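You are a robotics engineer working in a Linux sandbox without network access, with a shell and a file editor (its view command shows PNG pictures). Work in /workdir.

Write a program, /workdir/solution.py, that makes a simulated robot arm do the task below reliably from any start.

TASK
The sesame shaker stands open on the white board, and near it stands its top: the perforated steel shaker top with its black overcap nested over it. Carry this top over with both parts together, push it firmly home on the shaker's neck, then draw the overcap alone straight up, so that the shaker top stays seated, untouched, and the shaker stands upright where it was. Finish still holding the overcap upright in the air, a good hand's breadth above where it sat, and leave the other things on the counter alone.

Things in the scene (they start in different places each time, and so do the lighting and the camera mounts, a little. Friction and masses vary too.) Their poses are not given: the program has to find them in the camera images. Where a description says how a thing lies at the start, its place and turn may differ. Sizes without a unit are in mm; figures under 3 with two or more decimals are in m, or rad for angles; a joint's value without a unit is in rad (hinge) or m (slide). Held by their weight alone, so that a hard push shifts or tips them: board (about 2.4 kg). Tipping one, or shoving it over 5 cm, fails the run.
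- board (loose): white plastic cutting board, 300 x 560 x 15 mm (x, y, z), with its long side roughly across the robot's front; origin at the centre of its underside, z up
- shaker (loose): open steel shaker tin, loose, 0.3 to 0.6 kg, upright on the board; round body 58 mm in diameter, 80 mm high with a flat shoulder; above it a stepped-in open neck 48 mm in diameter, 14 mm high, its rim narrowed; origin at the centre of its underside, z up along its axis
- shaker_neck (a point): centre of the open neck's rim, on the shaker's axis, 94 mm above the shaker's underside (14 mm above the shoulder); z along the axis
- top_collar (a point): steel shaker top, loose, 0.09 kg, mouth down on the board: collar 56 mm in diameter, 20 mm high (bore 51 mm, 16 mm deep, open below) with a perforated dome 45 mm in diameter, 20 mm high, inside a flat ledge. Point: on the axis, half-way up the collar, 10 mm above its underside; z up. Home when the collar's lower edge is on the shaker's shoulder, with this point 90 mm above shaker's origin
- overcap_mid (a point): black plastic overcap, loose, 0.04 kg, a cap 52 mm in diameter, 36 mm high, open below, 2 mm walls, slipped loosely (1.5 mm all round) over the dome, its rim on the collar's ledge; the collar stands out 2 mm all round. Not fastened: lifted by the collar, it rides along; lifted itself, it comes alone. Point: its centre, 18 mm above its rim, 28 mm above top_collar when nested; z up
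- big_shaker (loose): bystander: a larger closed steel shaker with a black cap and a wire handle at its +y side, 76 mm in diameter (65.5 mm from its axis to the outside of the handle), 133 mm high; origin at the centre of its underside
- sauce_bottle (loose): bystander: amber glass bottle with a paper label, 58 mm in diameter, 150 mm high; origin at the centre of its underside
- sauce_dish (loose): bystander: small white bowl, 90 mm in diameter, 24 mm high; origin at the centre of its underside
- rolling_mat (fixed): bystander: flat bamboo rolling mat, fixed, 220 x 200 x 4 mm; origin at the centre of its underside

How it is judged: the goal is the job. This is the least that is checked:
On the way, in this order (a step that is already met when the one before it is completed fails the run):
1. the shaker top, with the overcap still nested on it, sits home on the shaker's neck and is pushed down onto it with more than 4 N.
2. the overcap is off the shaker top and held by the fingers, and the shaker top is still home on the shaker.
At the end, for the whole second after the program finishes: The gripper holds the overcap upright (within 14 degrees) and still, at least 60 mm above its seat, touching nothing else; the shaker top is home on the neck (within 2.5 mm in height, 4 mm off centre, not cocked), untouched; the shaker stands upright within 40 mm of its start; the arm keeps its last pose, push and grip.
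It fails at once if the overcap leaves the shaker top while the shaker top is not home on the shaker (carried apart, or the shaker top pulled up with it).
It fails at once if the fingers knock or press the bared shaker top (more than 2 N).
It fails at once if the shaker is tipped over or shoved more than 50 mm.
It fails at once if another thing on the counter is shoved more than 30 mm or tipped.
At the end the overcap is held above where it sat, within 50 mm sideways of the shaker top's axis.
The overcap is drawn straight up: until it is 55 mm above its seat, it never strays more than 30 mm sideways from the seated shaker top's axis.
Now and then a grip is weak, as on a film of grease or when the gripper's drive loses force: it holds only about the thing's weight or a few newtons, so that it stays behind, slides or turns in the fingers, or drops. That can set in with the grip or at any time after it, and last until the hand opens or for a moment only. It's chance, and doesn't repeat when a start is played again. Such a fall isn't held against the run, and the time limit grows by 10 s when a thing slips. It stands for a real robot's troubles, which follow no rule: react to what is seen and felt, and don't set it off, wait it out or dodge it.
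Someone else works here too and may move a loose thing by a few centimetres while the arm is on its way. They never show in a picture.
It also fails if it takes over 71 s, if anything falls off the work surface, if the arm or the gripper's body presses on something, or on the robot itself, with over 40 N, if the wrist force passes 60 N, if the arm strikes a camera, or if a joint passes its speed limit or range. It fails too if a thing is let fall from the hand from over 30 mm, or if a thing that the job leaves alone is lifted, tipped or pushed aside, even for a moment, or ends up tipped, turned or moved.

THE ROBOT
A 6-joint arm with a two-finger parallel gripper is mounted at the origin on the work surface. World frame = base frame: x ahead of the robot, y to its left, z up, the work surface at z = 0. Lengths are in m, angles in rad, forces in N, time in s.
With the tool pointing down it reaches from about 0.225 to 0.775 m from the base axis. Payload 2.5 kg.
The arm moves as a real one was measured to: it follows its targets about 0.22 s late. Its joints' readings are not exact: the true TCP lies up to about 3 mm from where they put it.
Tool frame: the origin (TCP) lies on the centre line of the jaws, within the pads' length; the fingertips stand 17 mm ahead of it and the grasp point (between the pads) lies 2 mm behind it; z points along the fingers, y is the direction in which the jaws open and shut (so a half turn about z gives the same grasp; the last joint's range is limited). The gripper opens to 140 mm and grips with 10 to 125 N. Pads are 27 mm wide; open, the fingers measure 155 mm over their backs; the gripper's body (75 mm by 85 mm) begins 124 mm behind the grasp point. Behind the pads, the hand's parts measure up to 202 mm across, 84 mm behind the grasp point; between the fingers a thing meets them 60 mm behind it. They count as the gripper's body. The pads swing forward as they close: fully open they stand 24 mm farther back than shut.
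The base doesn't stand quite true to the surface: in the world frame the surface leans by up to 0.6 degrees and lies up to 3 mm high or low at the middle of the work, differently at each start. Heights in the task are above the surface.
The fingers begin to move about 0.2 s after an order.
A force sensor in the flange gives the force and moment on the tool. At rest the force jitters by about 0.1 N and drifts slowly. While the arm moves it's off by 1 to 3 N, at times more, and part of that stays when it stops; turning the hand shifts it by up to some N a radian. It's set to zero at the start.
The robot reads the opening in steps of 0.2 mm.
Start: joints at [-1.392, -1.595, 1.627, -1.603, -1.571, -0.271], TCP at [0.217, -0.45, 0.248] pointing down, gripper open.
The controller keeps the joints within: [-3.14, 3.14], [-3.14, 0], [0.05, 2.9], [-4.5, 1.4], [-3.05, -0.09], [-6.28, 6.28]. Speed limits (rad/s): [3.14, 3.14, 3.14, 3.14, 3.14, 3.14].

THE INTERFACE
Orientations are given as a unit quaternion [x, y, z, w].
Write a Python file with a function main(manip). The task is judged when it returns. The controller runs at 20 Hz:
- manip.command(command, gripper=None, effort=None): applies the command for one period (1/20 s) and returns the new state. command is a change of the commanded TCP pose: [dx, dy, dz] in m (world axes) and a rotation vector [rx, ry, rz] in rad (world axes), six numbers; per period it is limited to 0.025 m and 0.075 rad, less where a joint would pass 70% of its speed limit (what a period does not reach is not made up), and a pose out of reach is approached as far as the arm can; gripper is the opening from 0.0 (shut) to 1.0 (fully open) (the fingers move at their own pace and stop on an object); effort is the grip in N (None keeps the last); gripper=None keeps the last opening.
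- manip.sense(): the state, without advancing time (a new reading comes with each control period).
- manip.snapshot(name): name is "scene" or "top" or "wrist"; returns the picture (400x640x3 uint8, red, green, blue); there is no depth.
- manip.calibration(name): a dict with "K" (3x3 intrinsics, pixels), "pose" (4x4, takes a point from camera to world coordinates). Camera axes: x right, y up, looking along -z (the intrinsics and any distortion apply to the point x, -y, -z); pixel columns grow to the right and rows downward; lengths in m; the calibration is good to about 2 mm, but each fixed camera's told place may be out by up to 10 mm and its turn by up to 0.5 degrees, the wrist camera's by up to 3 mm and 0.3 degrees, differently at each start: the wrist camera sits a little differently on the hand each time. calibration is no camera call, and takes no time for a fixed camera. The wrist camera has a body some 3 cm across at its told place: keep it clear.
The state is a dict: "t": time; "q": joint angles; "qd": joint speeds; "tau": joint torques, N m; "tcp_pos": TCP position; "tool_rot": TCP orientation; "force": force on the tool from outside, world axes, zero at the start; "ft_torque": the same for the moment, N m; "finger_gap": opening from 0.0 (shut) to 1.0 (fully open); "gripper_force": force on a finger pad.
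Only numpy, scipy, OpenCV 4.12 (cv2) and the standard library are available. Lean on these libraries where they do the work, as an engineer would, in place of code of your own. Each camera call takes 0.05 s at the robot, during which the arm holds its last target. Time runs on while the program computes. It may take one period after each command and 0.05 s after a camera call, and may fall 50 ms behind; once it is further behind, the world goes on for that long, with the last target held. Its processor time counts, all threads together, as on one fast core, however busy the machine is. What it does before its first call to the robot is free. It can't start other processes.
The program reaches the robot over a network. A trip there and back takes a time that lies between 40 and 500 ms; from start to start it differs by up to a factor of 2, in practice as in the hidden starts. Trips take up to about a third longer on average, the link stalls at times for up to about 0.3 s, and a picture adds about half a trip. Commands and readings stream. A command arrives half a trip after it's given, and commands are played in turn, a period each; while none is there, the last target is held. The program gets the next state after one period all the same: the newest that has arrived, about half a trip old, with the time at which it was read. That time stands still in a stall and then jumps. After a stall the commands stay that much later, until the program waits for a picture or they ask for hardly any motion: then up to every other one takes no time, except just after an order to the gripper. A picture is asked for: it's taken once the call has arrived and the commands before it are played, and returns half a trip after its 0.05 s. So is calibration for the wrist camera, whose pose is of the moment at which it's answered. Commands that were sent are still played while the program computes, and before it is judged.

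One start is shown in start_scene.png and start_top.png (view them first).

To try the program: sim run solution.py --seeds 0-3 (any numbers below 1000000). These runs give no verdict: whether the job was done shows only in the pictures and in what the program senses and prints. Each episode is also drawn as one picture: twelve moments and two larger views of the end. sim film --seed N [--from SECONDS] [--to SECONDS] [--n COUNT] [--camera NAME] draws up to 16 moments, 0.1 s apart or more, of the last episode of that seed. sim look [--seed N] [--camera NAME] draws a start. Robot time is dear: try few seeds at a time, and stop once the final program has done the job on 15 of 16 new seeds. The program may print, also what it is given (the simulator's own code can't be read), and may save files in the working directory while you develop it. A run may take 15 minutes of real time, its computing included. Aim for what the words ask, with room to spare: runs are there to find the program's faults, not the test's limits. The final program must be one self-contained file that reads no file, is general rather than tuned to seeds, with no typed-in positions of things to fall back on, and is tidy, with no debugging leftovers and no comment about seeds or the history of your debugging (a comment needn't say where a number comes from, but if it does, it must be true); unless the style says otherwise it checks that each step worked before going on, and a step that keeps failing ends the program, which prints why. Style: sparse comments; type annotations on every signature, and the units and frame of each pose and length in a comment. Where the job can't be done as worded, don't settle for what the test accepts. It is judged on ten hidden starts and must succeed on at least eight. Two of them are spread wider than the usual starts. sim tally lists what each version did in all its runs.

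View /workdir/start_scene.png

View /workdir/start_top.png

```bash
cd /workdir; ls -la; sim --help; sim run --help; sim look --help; sim film --help; nproc; python3 -V
```

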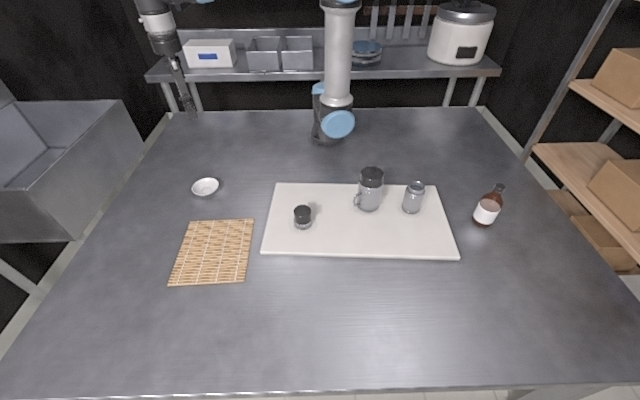

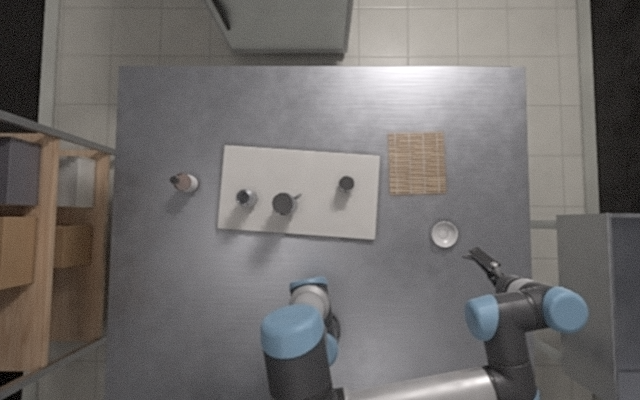

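```text
total 688
drwxr-xr-x  3 agent agent   4096 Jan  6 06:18 .
drwxr-xr-x 23 root  root    4096 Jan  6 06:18 ..
drwxr-xr-x  2 agent agent   4096 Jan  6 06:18 pics
-rw-r--r--  1 agent agent 327565 Jan  1  1970 start_scene.png
-rw-r--r--  1 agent agent 361812 Jan  1  1970 start_top.png
usage: sim [-h] {run,look,film,tally} ...

positional arguments:
  {run,look,film,tally}

options:
  -h, --help            show this help message and exit
usage: sim run [-h] [--seeds SEEDS] [--film] program

positional arguments:
  program

options:
  -h, --help     show this help message and exit
  --seeds SEEDS
  --film
usage: sim look [-h] [--seed SEED] [--camera CAMERA]

options:
  -h, --help       show this help message and exit
  --seed SEED
  --camera CAMERA
usage: sim film [-h] [--seed SEED] [--from START] [--to STOP] [--n N]
                [--camera CAMERA]

options:
  -h, --help       show this help message and exit
  --seed SEED
  --from START
  --to STOP
  --n N
  --camera CAMERA
4
Python 3.13.15
```

```bash
cd /workdir; ls pics; for s in 1 2 3 4 5 6 7 8; do sim look --seed $s --camera top; done; sim look --seed 1 --camera wrist; ls pics; sim tally
```

```text
picture: /workdir/pics/look_1.png
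picture: /workdir/pics/look_2.png
picture: /workdir/pics/look_3.png
picture: /workdir/pics/look_4.png
picture: /workdir/pics/look_5.png
picture: /workdir/pics/look_6.png
picture: /workdir/pics/look_7.png
picture: /workdir/pics/look_8.png
picture: /workdir/pics/look_9.png
look_1.png
look_2.png
look_3.png
look_4.png
look_5.png
look_6.png
look_7.png
look_8.png
look_9.png
no runs yet
```

```bash
cd /workdir; python3 -c "
import cv2,numpy as np
ims=[cv2.imread(f'pics/look_{i}.png') for i in range(1,10)]
print([i.shape for i in ims])
cv2.imwrite('m.png',np.vstack([np.hstack(ims[i*3:i*3+3]) for i in range(3)]))"
```

View /workdir/m.png

```text
[(400, 640, 3), (400, 640, 3), (400, 640, 3), (400, 640, 3), (400, 640, 3), (400, 640, 3), (400, 640, 3), (400, 640, 3), (400, 640, 3)]
```

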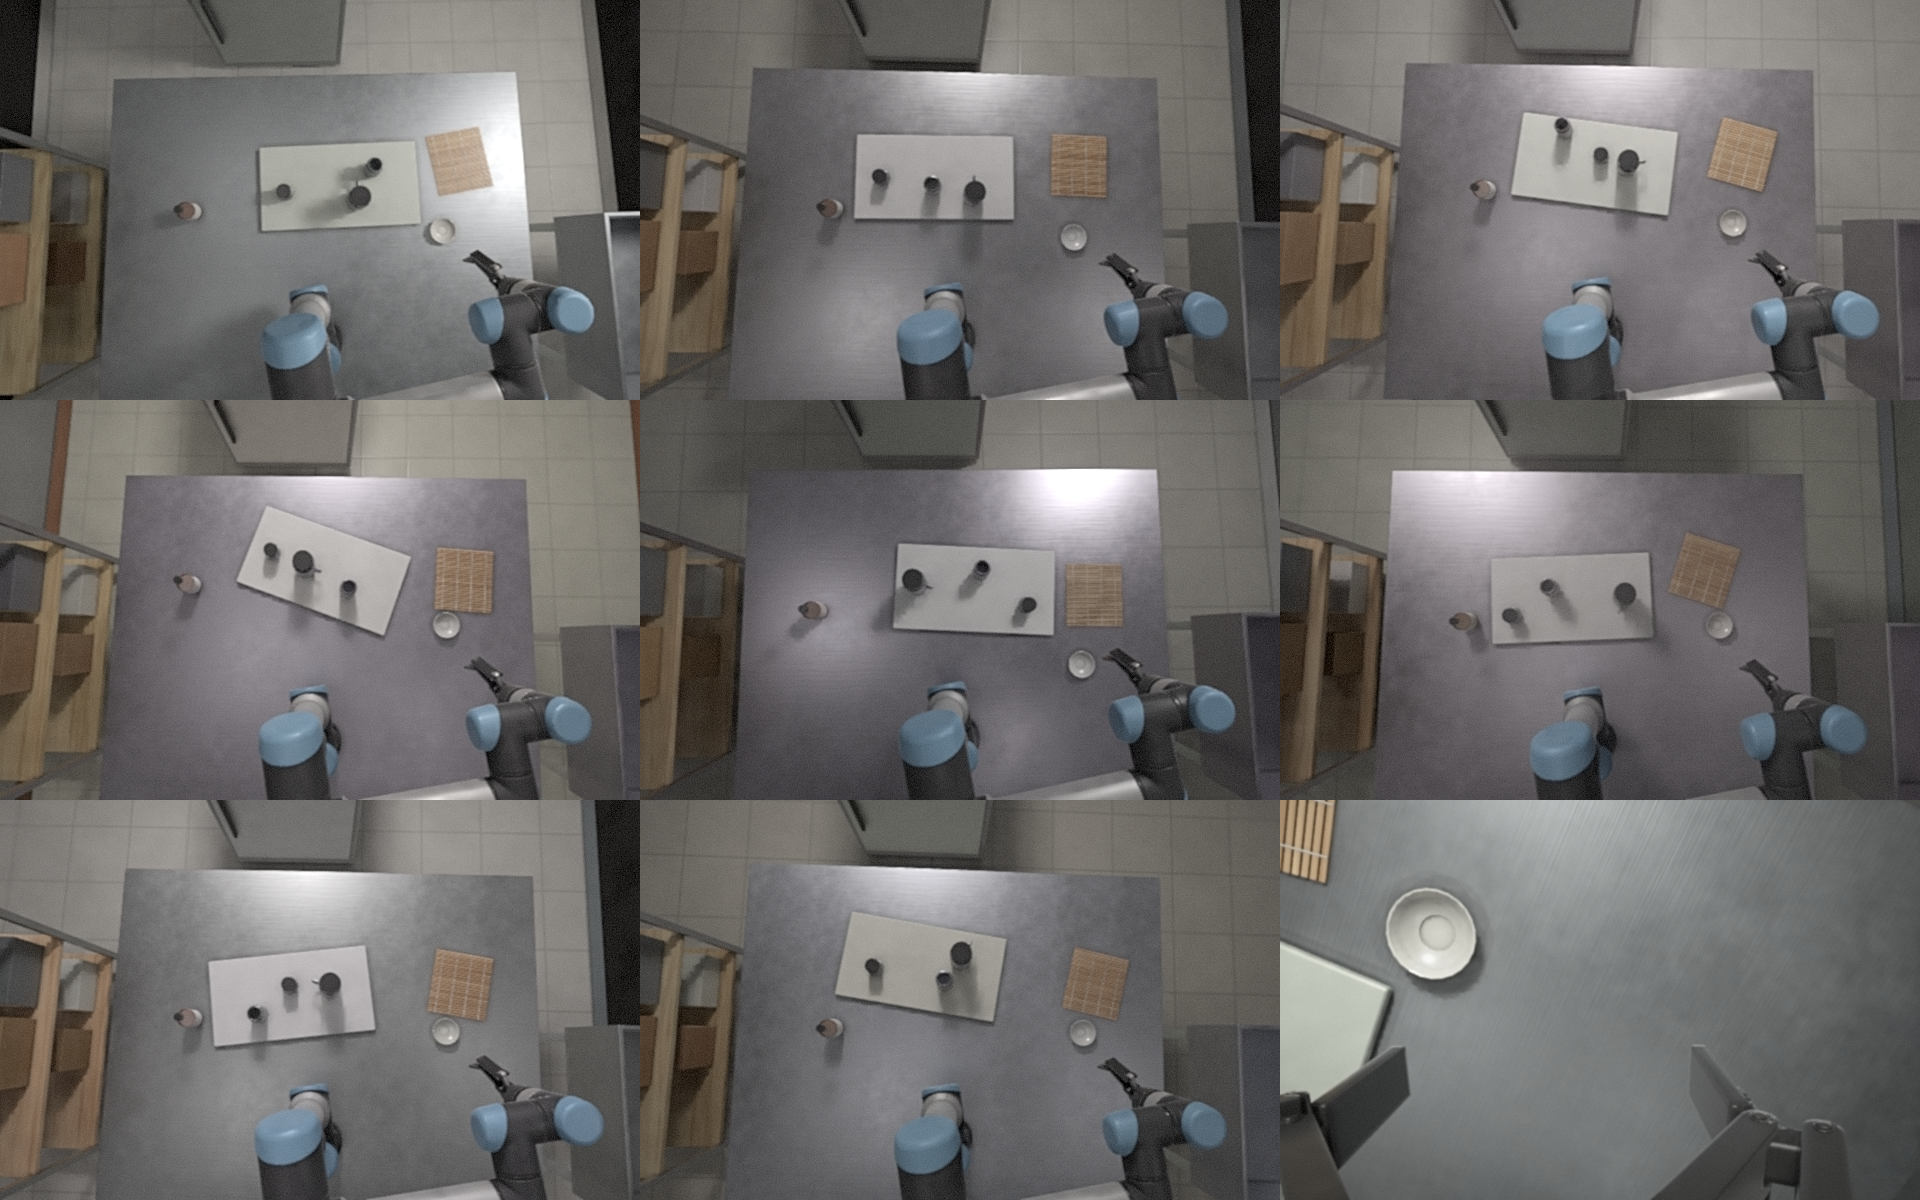

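```bash
cd /workdir; mkdir -p d; cat > probe.py <<'E'
import numpy as np, pickle, cv2, time
from scipy.spatial.transform import Rotation as R
def main(m):
    np.set_printoptions(precision=4,suppress=True)
    s=m.sense(); print(s)
    out={}
    for n in ['scene','top','wrist']:
        c=m.calibration(n); print(n,c, m.sense()['t']); im=m.snapshot(n); print(m.sense()['t']); out[n]=(im,c,m.sense())
    s=m.sense()
    T=np.eye(4);T[:3,:3]=R.from_quat(s['tool_rot']).as_matrix();T[:3,3]=s['tcp_pos']
    print(T); print(np.linalg.inv(T)@np.array(c['pose']))
    pickle.dump(out,open('d/p0.pkl','wb'))
E
sim run probe.py --seeds 1
```

```text
seed 1: ran (1.75 s)
  peaks (forces smoothed over 0.04 s; joint_speed as a share of its limit): {'wrist_N': 0.02, 'joint_speed': 0.0}
  printed:
    {'t': 0.0, 'q': array([-1.3923, -1.5945,  1.6272, -1.6035, -1.5708, -0.2713]), 'qd': array([-0.0004, -0.0001, -0.0004, -0.0002,  0.0004,  0.0003]), 'tau': array([  0.1841, -22.5176, -23.7032,  -2.6458,   0.0223,   0.0074]), 'tcp_pos': array([ 0.2174, -0.4503,  0.2482]), 'tool_rot': array([ 0.847 , -0.5316, -0.    ,  0.    ]), 'force': array([0., 0., 0.]), 'ft_torque': array([0.0065, 0.0044, 0.0025]), 'gripper_force': 0.0, 'finger_gap': 0.9997499999999999}
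    scene {'K': array([[291.5514,   0.    , 323.1361],
           [  0.    , 291.5514, 196.9347],
           [  0.    ,   0.    ,   1.    ]]), 'pose': array([[ 0.0563, -0.686 ,  0.7254,  1.1057],
           [ 0.9984,  0.0326, -0.0466, -0.0439],
           [ 0.0083,  0.7269,  0.6867,  0.6788],
           [ 0.    ,  0.    ,  0.    ,  1.    ]])} 0.0
    0.1083
    top {'K': array([[351.1064,   0.    , 323.0477],
           [  0.    , 351.1064, 197.5207],
           [  0.    ,   0.    ,   1.    ]]), 'pose': array([[-0.02  ,  0.9951, -0.0971,  0.359 ],
           [-0.9998, -0.0204, -0.0028, -0.0106],
           [-0.0048,  0.097 ,  0.9953,  1.2461],
           [ 0.    ,  0.    ,  0.    ,  1.    ]])} 0.1083
    0.2417
    wrist {'K': array([[426.1389,   0.    , 314.4318],
           [  0.    , 426.1389, 207.4672],
           [  0.    ,   0.    ,   1.    ]]), 'pose': array([[-0.9005,  0.4221,  0.1046,  0.233 ],
           [-0.4349, -0.8744, -0.2151, -0.5332],
           [ 0.0007, -0.2392,  0.971 ,  0.4549],
           [ 0.    ,  0.    ,  0.    ,  1.    ]])} 0.2917
    0.425
    [[ 0.4348 -0.9005 -0.      0.2174]
     [-0.9005 -0.4348 -0.     -0.4503]
     [ 0.      0.     -1.      0.2482]
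     [ 0.      0.      0.      1.    ]]
    [[ 0.0001  0.971   0.2392  0.0815]
     [ 1.      0.     -0.0007  0.022 ]
     [-0.0007  0.2392 -0.971  -0.2067]
     [ 0.      0.      0.      1.    ]]
1 run
```

```bash
cd /workdir; cat > probe.py <<'E'
import numpy as np, pickle, cv2, time
from scipy.spatial.transform import Rotation as R
def main(m):
    np.set_printoptions(precision=4,suppress=True)
    s=m.sense(); log=[]; shots=[]
    st={'p':s['tcp_pos'].copy(),'yaw':np.arctan2(*R.from_quat(s['tool_rot']).as_matrix()[1::-1,0])}
    def cmd(d,**k):
        s=m.command(d,**k); log.append((st['p'].copy(),s)); return s
    def hold(n,**k):
        for i in range(n): cmd(np.zeros(6),**k)
    def move(p,yaw=None,v=0.3):
        p=np.array(p,float); yaw=st['yaw'] if yaw is None else yaw
        d=p-st['p']; dy=yaw-st['yaw']
        n=int(max(4,np.ceil(1.57*max(np.linalg.norm(d)/v,abs(dy)/1.3)*20)))
        u=np.diff(0.5-0.5*np.cos(np.linspace(0,np.pi,n+1)))
        for a in u:
            st['p']=st['p']+d*a; cmd(np.r_[d*a,0,0,dy*a])
        st['yaw']=yaw
    def shot(tag):
        hold(12)
        im=m.snapshot('wrist'); c=m.calibration('wrist'); hold(1); s=m.sense()
        T=np.eye(4);T[:3,:3]=R.from_quat(s['tool_rot']).as_matrix();T[:3,3]=s['tcp_pos']
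        print(tag,round(s['t'],2),s['tcp_pos']-st['p'],(np.linalg.inv(T)@c['pose'])[:3,3],s['finger_gap'],s['force'])
        shots.append((tag,im,c,s)); cv2.imwrite(f'd/{tag}.png',im[...,::-1])
    c=m.calibration('top')
    def back(u,v,z):
        K=c['K'];P=c['pose'];d=P[:3,:3]@np.array([(u-K[0,2])/K[0,0],-(v-K[1,2])/K[1,1],-1]);return P[:3,3]+d*(z-P[2,3])/d[2]
    top=back(283,190,.07);sh=back(374,164,.109);print(top,sh)
    move([0.42,0,0.3],0.0); shot('a_survey')
    move([sh[0]-.07,sh[1],0.20]); hold(1,gripper=0.6); shot('b_sh')
    move([sh[0]-.0,sh[1],0.17]); shot('c_sh')
    move([top[0]-.06,top[1],0.2]); shot('d_top')
    move([top[0]-.06,top[1],0.12]); shot('e_top')
    move([top[0],top[1],0.12]); shot('f_top')
    move([top[0],top[1],0.045],v=.1); shot('g_top')
    hold(5); f0=m.sense()['force']
    for i in range(200):
        st['p'][2]-=0.00015; s=cmd([0,0,-0.00015,0,0,0])
        if s['force'][2]-f0[2]>4: break
    hold(15); print('touch',st['p'],m.sense())
    move(st['p']+[0,0,.005]); hold(25,gripper=0.0,effort=40); shot('h_grip')
    move(st['p']+[0,0,.17],v=.15); shot('i_lift')
    move([sh[0]-.065,sh[1],st['p'][2]]); shot('j_over')
    move([sh[0]-.065,sh[1],st['p'][2]-.05]); shot('k_over')
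    move([sh[0],sh[1],st['p'][2]]); shot('l_over')
    pickle.dump((log,shots),open('d/p1.pkl','wb'))
E
sim run probe.py --seeds 1; python3 -c "
import cv2,numpy as np,glob
ims=[cv2.imread(f) for f in sorted(glob.glob('d/[a-l]_*.png'))]
cv2.imwrite('m.png',np.vstack([np.hstack(ims[i*3:i*3+3]) for i in range(4)]))"
```

View /workdir/m.png

```text
seed 1: stopped at 29.46 s: the force at the wrist passed 60 N (29.46 s)
  peaks (forces smoothed over 0.04 s; joint_speed as a share of its limit): {'wrist_N': 64.78, 'joint_speed': 0.23}
  printed:
    [0.502  0.1273 0.07  ] [ 0.577  -0.1768  0.109 ]
    a_survey 3.42 [-0. -0.  0.] [ 0.0815  0.022  -0.2067] 0.9997499999999999 [2.3253 6.6771 0.1293]
    b_sh 5.51 [-0.  0.  0.] [ 0.0815  0.022  -0.2067] 0.6000714285714285 [2.5613 7.0243 0.6314]
    c_sh 6.76 [-0.  0.  0.] [ 0.0814  0.022  -0.2067] 0.6000714285714285 [2.3421 6.837  0.2467]
    d_top 9.35 [ 0. -0. -0.] [ 0.0815  0.022  -0.2067] 0.6000714285714285 [2.6001 6.0956 0.0512]
    e_top 10.64 [-0.  0.  0.] [ 0.0815  0.022  -0.2067] 0.6000714285714285 [2.8886 6.4321 0.4526]
    f_top 11.83 [-0.  0. -0.] [ 0.0814  0.022  -0.2067] 0.6000714285714285 [ 2.3505  6.2927 -0.193 ]
    g_top 13.88 [-0.  0.  0.] [ 0.0815  0.022  -0.2067] 0.6000714285714285 [2.9845 6.6464 0.6936]
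    touch [0.502  0.1273 0.0251] {'t': 21.525, 'q': array([-0.0133, -1.3794,  1.9988, -2.191 , -1.571 , -0.0134]), 'qd': array([-0.0002,  0.0001, -0.0002, -0.0002, -0.0006,  0.0003]), 'tau': array([ -0.9936, -19.3515, -16.8338,  -4.0012,   0.237 ,  -0.0344]), 'tcp_pos': array([0.502 , 0.1273, 0.0259]), 'tool_rot': array([1.    , 0.0001, 0.0004, 0.0001]), 'force': array([-7.0676,  5.184 , 21.2831]), 'ft_torque': array([-0.1501,  3.4046,  0.0702]), 'gripper_force': 10.352240694919601, 'finger_gap': 0.6000714285714285}
    h_grip 23.82 [0.0005 0.0003 0.0007] [ 0.0815  0.022  -0.2067] 0.3852857142857143 [1.0652 8.8696 9.8082]
    i_lift 26.46 [-0.0001  0.     -0.0001] [ 0.0815  0.022  -0.2067] 0.38417857142857137 [ 2.8107  6.2313 -1.7711]
    j_over 28.91 [-0.0001  0.0001 -0.0001] [ 0.0815  0.022  -0.2067] 0.38417857142857137 [ 2.5836  6.5335 -1.4933]
seed 1 drawn, picture: /workdir/pics/film_2_1.png
1 run
Traceback (most recent call last):
  File "<string>", line 4, in <module>
    cv2.imwrite('m.png',np.vstack([np.hstack(ims[i*3:i*3+3]) for i in range(4)]))
                        ~~~~~~~~~^^^^^^^^^^^^^^^^^^^^^^^^^^^^^^^^^^^^^^^^^^^^^^^
ValueError: all the input array dimensions except for the concatenation axis must match exactly, but along dimension 1, the array at index 0 has size 1920 and the array at index 3 has size 640
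```

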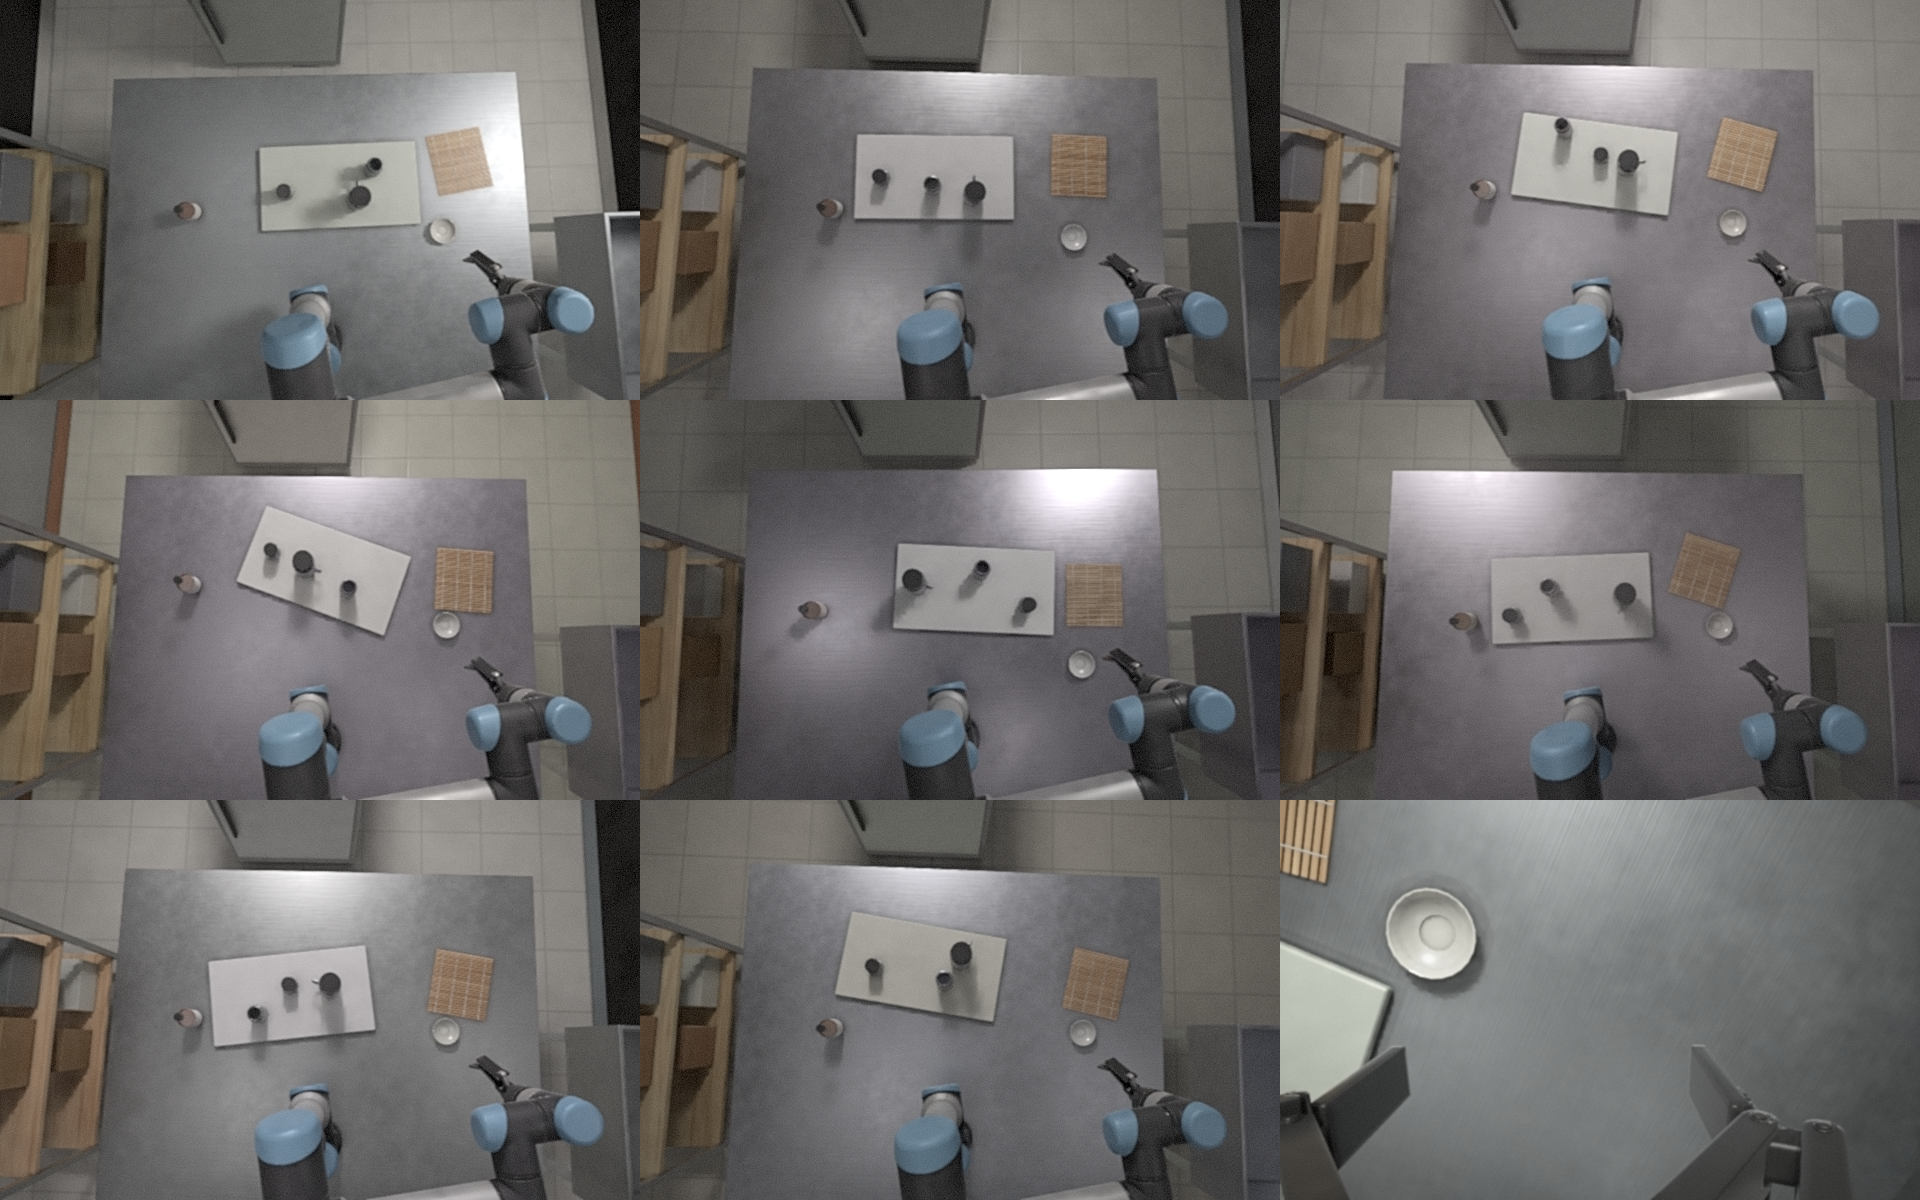

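```bash
cd /workdir; cat > mont.py <<'E'
import cv2,numpy as np,sys
def mont(ims,cols=3,out='m.png'):
    ims=list(ims)
    while len(ims)%cols: ims.append(ims[0]*0)
    cv2.imwrite(out,np.vstack([np.hstack(ims[i:i+cols]) for i in range(0,len(ims),cols)]))
if __name__=='__main__': mont([cv2.imread(f) for f in sys.argv[1:]])
E
python3 mont.py d/[a-l]_*.png
```

View /workdir/m.png

View /workdir/pics/film_2_1.png

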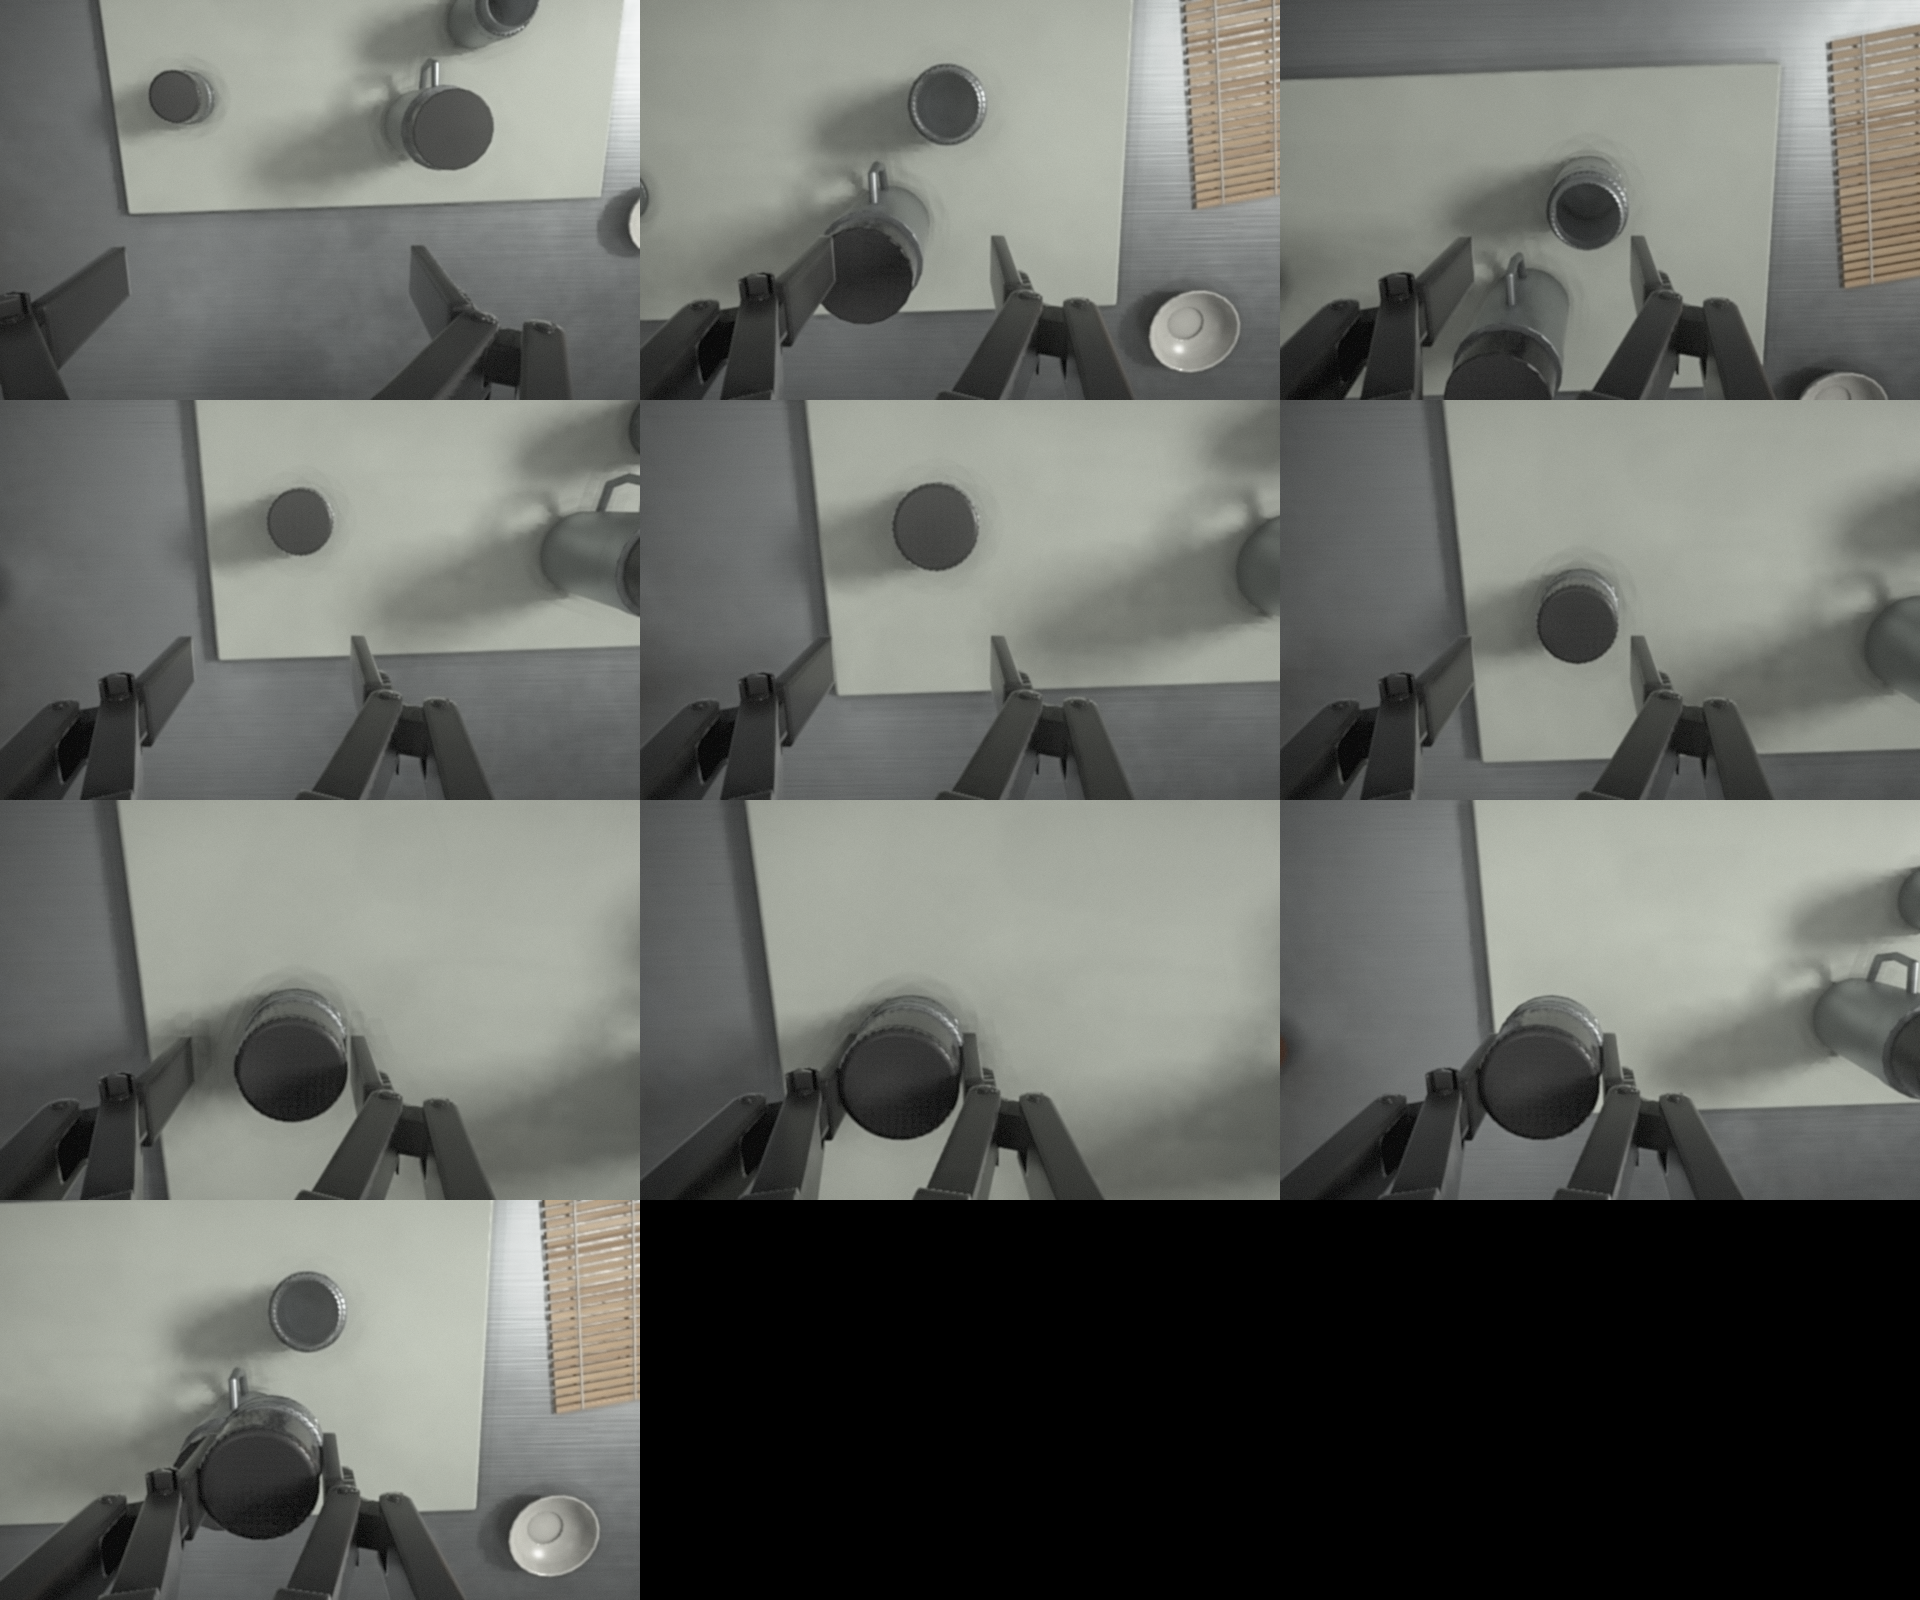

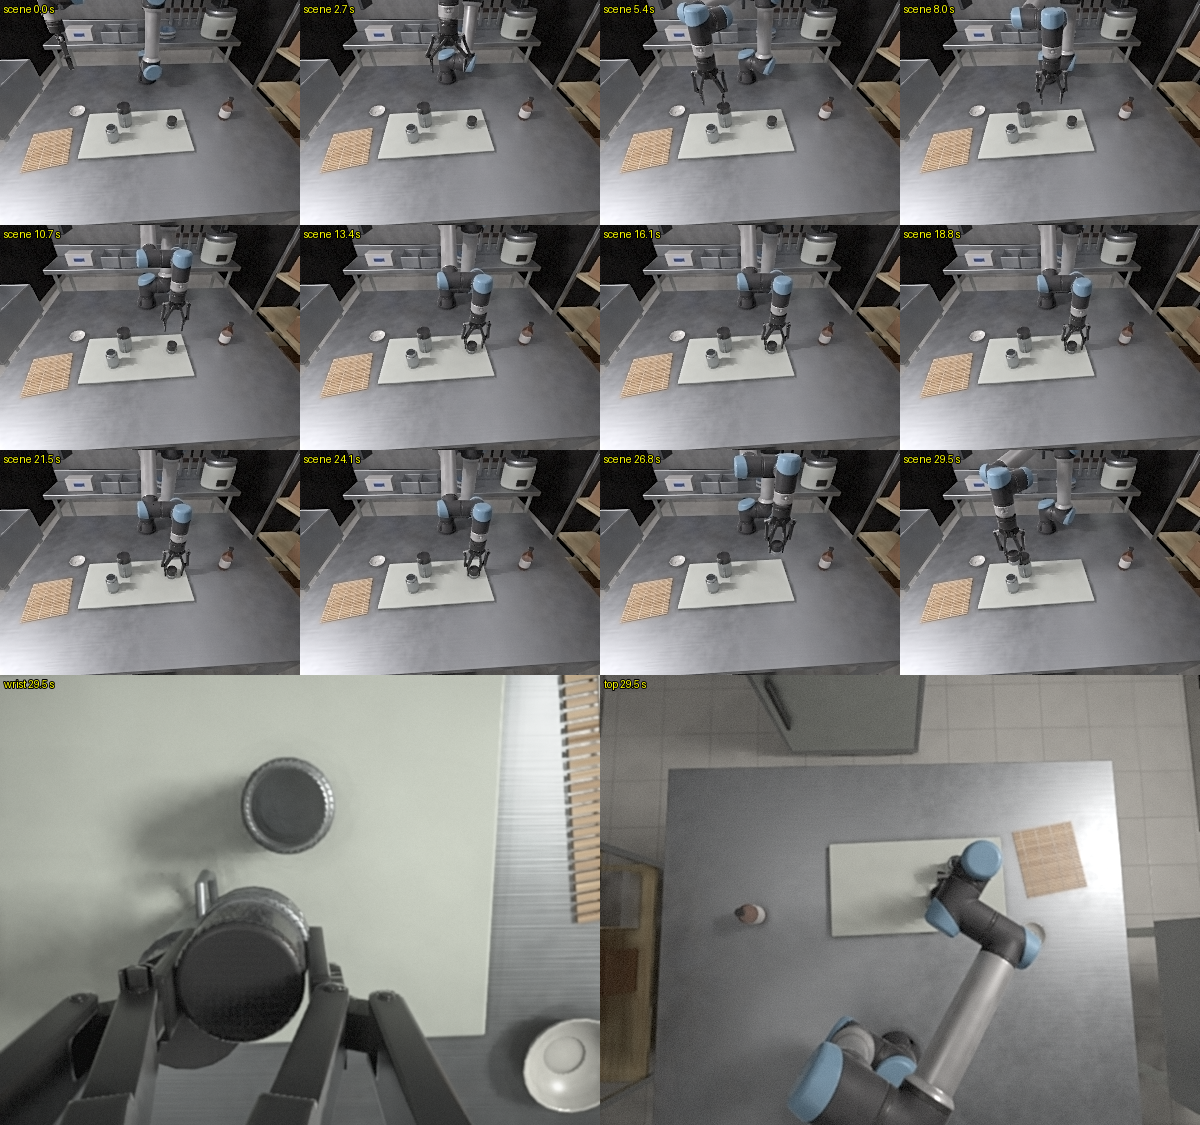

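```bash
cd /workdir; python3 -c "
import cv2,numpy as np
from mont import mont
def z(f,x,y,r=80):
    im=cv2.imread('d/'+f+'.png')[y-r:y+r,x-r:x+r]
    return cv2.resize(np.clip(im*1.4,0,255).astype('u1'),(640,640),interpolation=cv2.INTER_CUBIC)
mont([z('b_sh',307,104,60),z('c_sh',307,204,60),z('e_top',296,126,60),z('f_top',298,215,60),z('i_lift',265,268,90),z('j_over',265,268,90)])"
```

View /workdir/m.png

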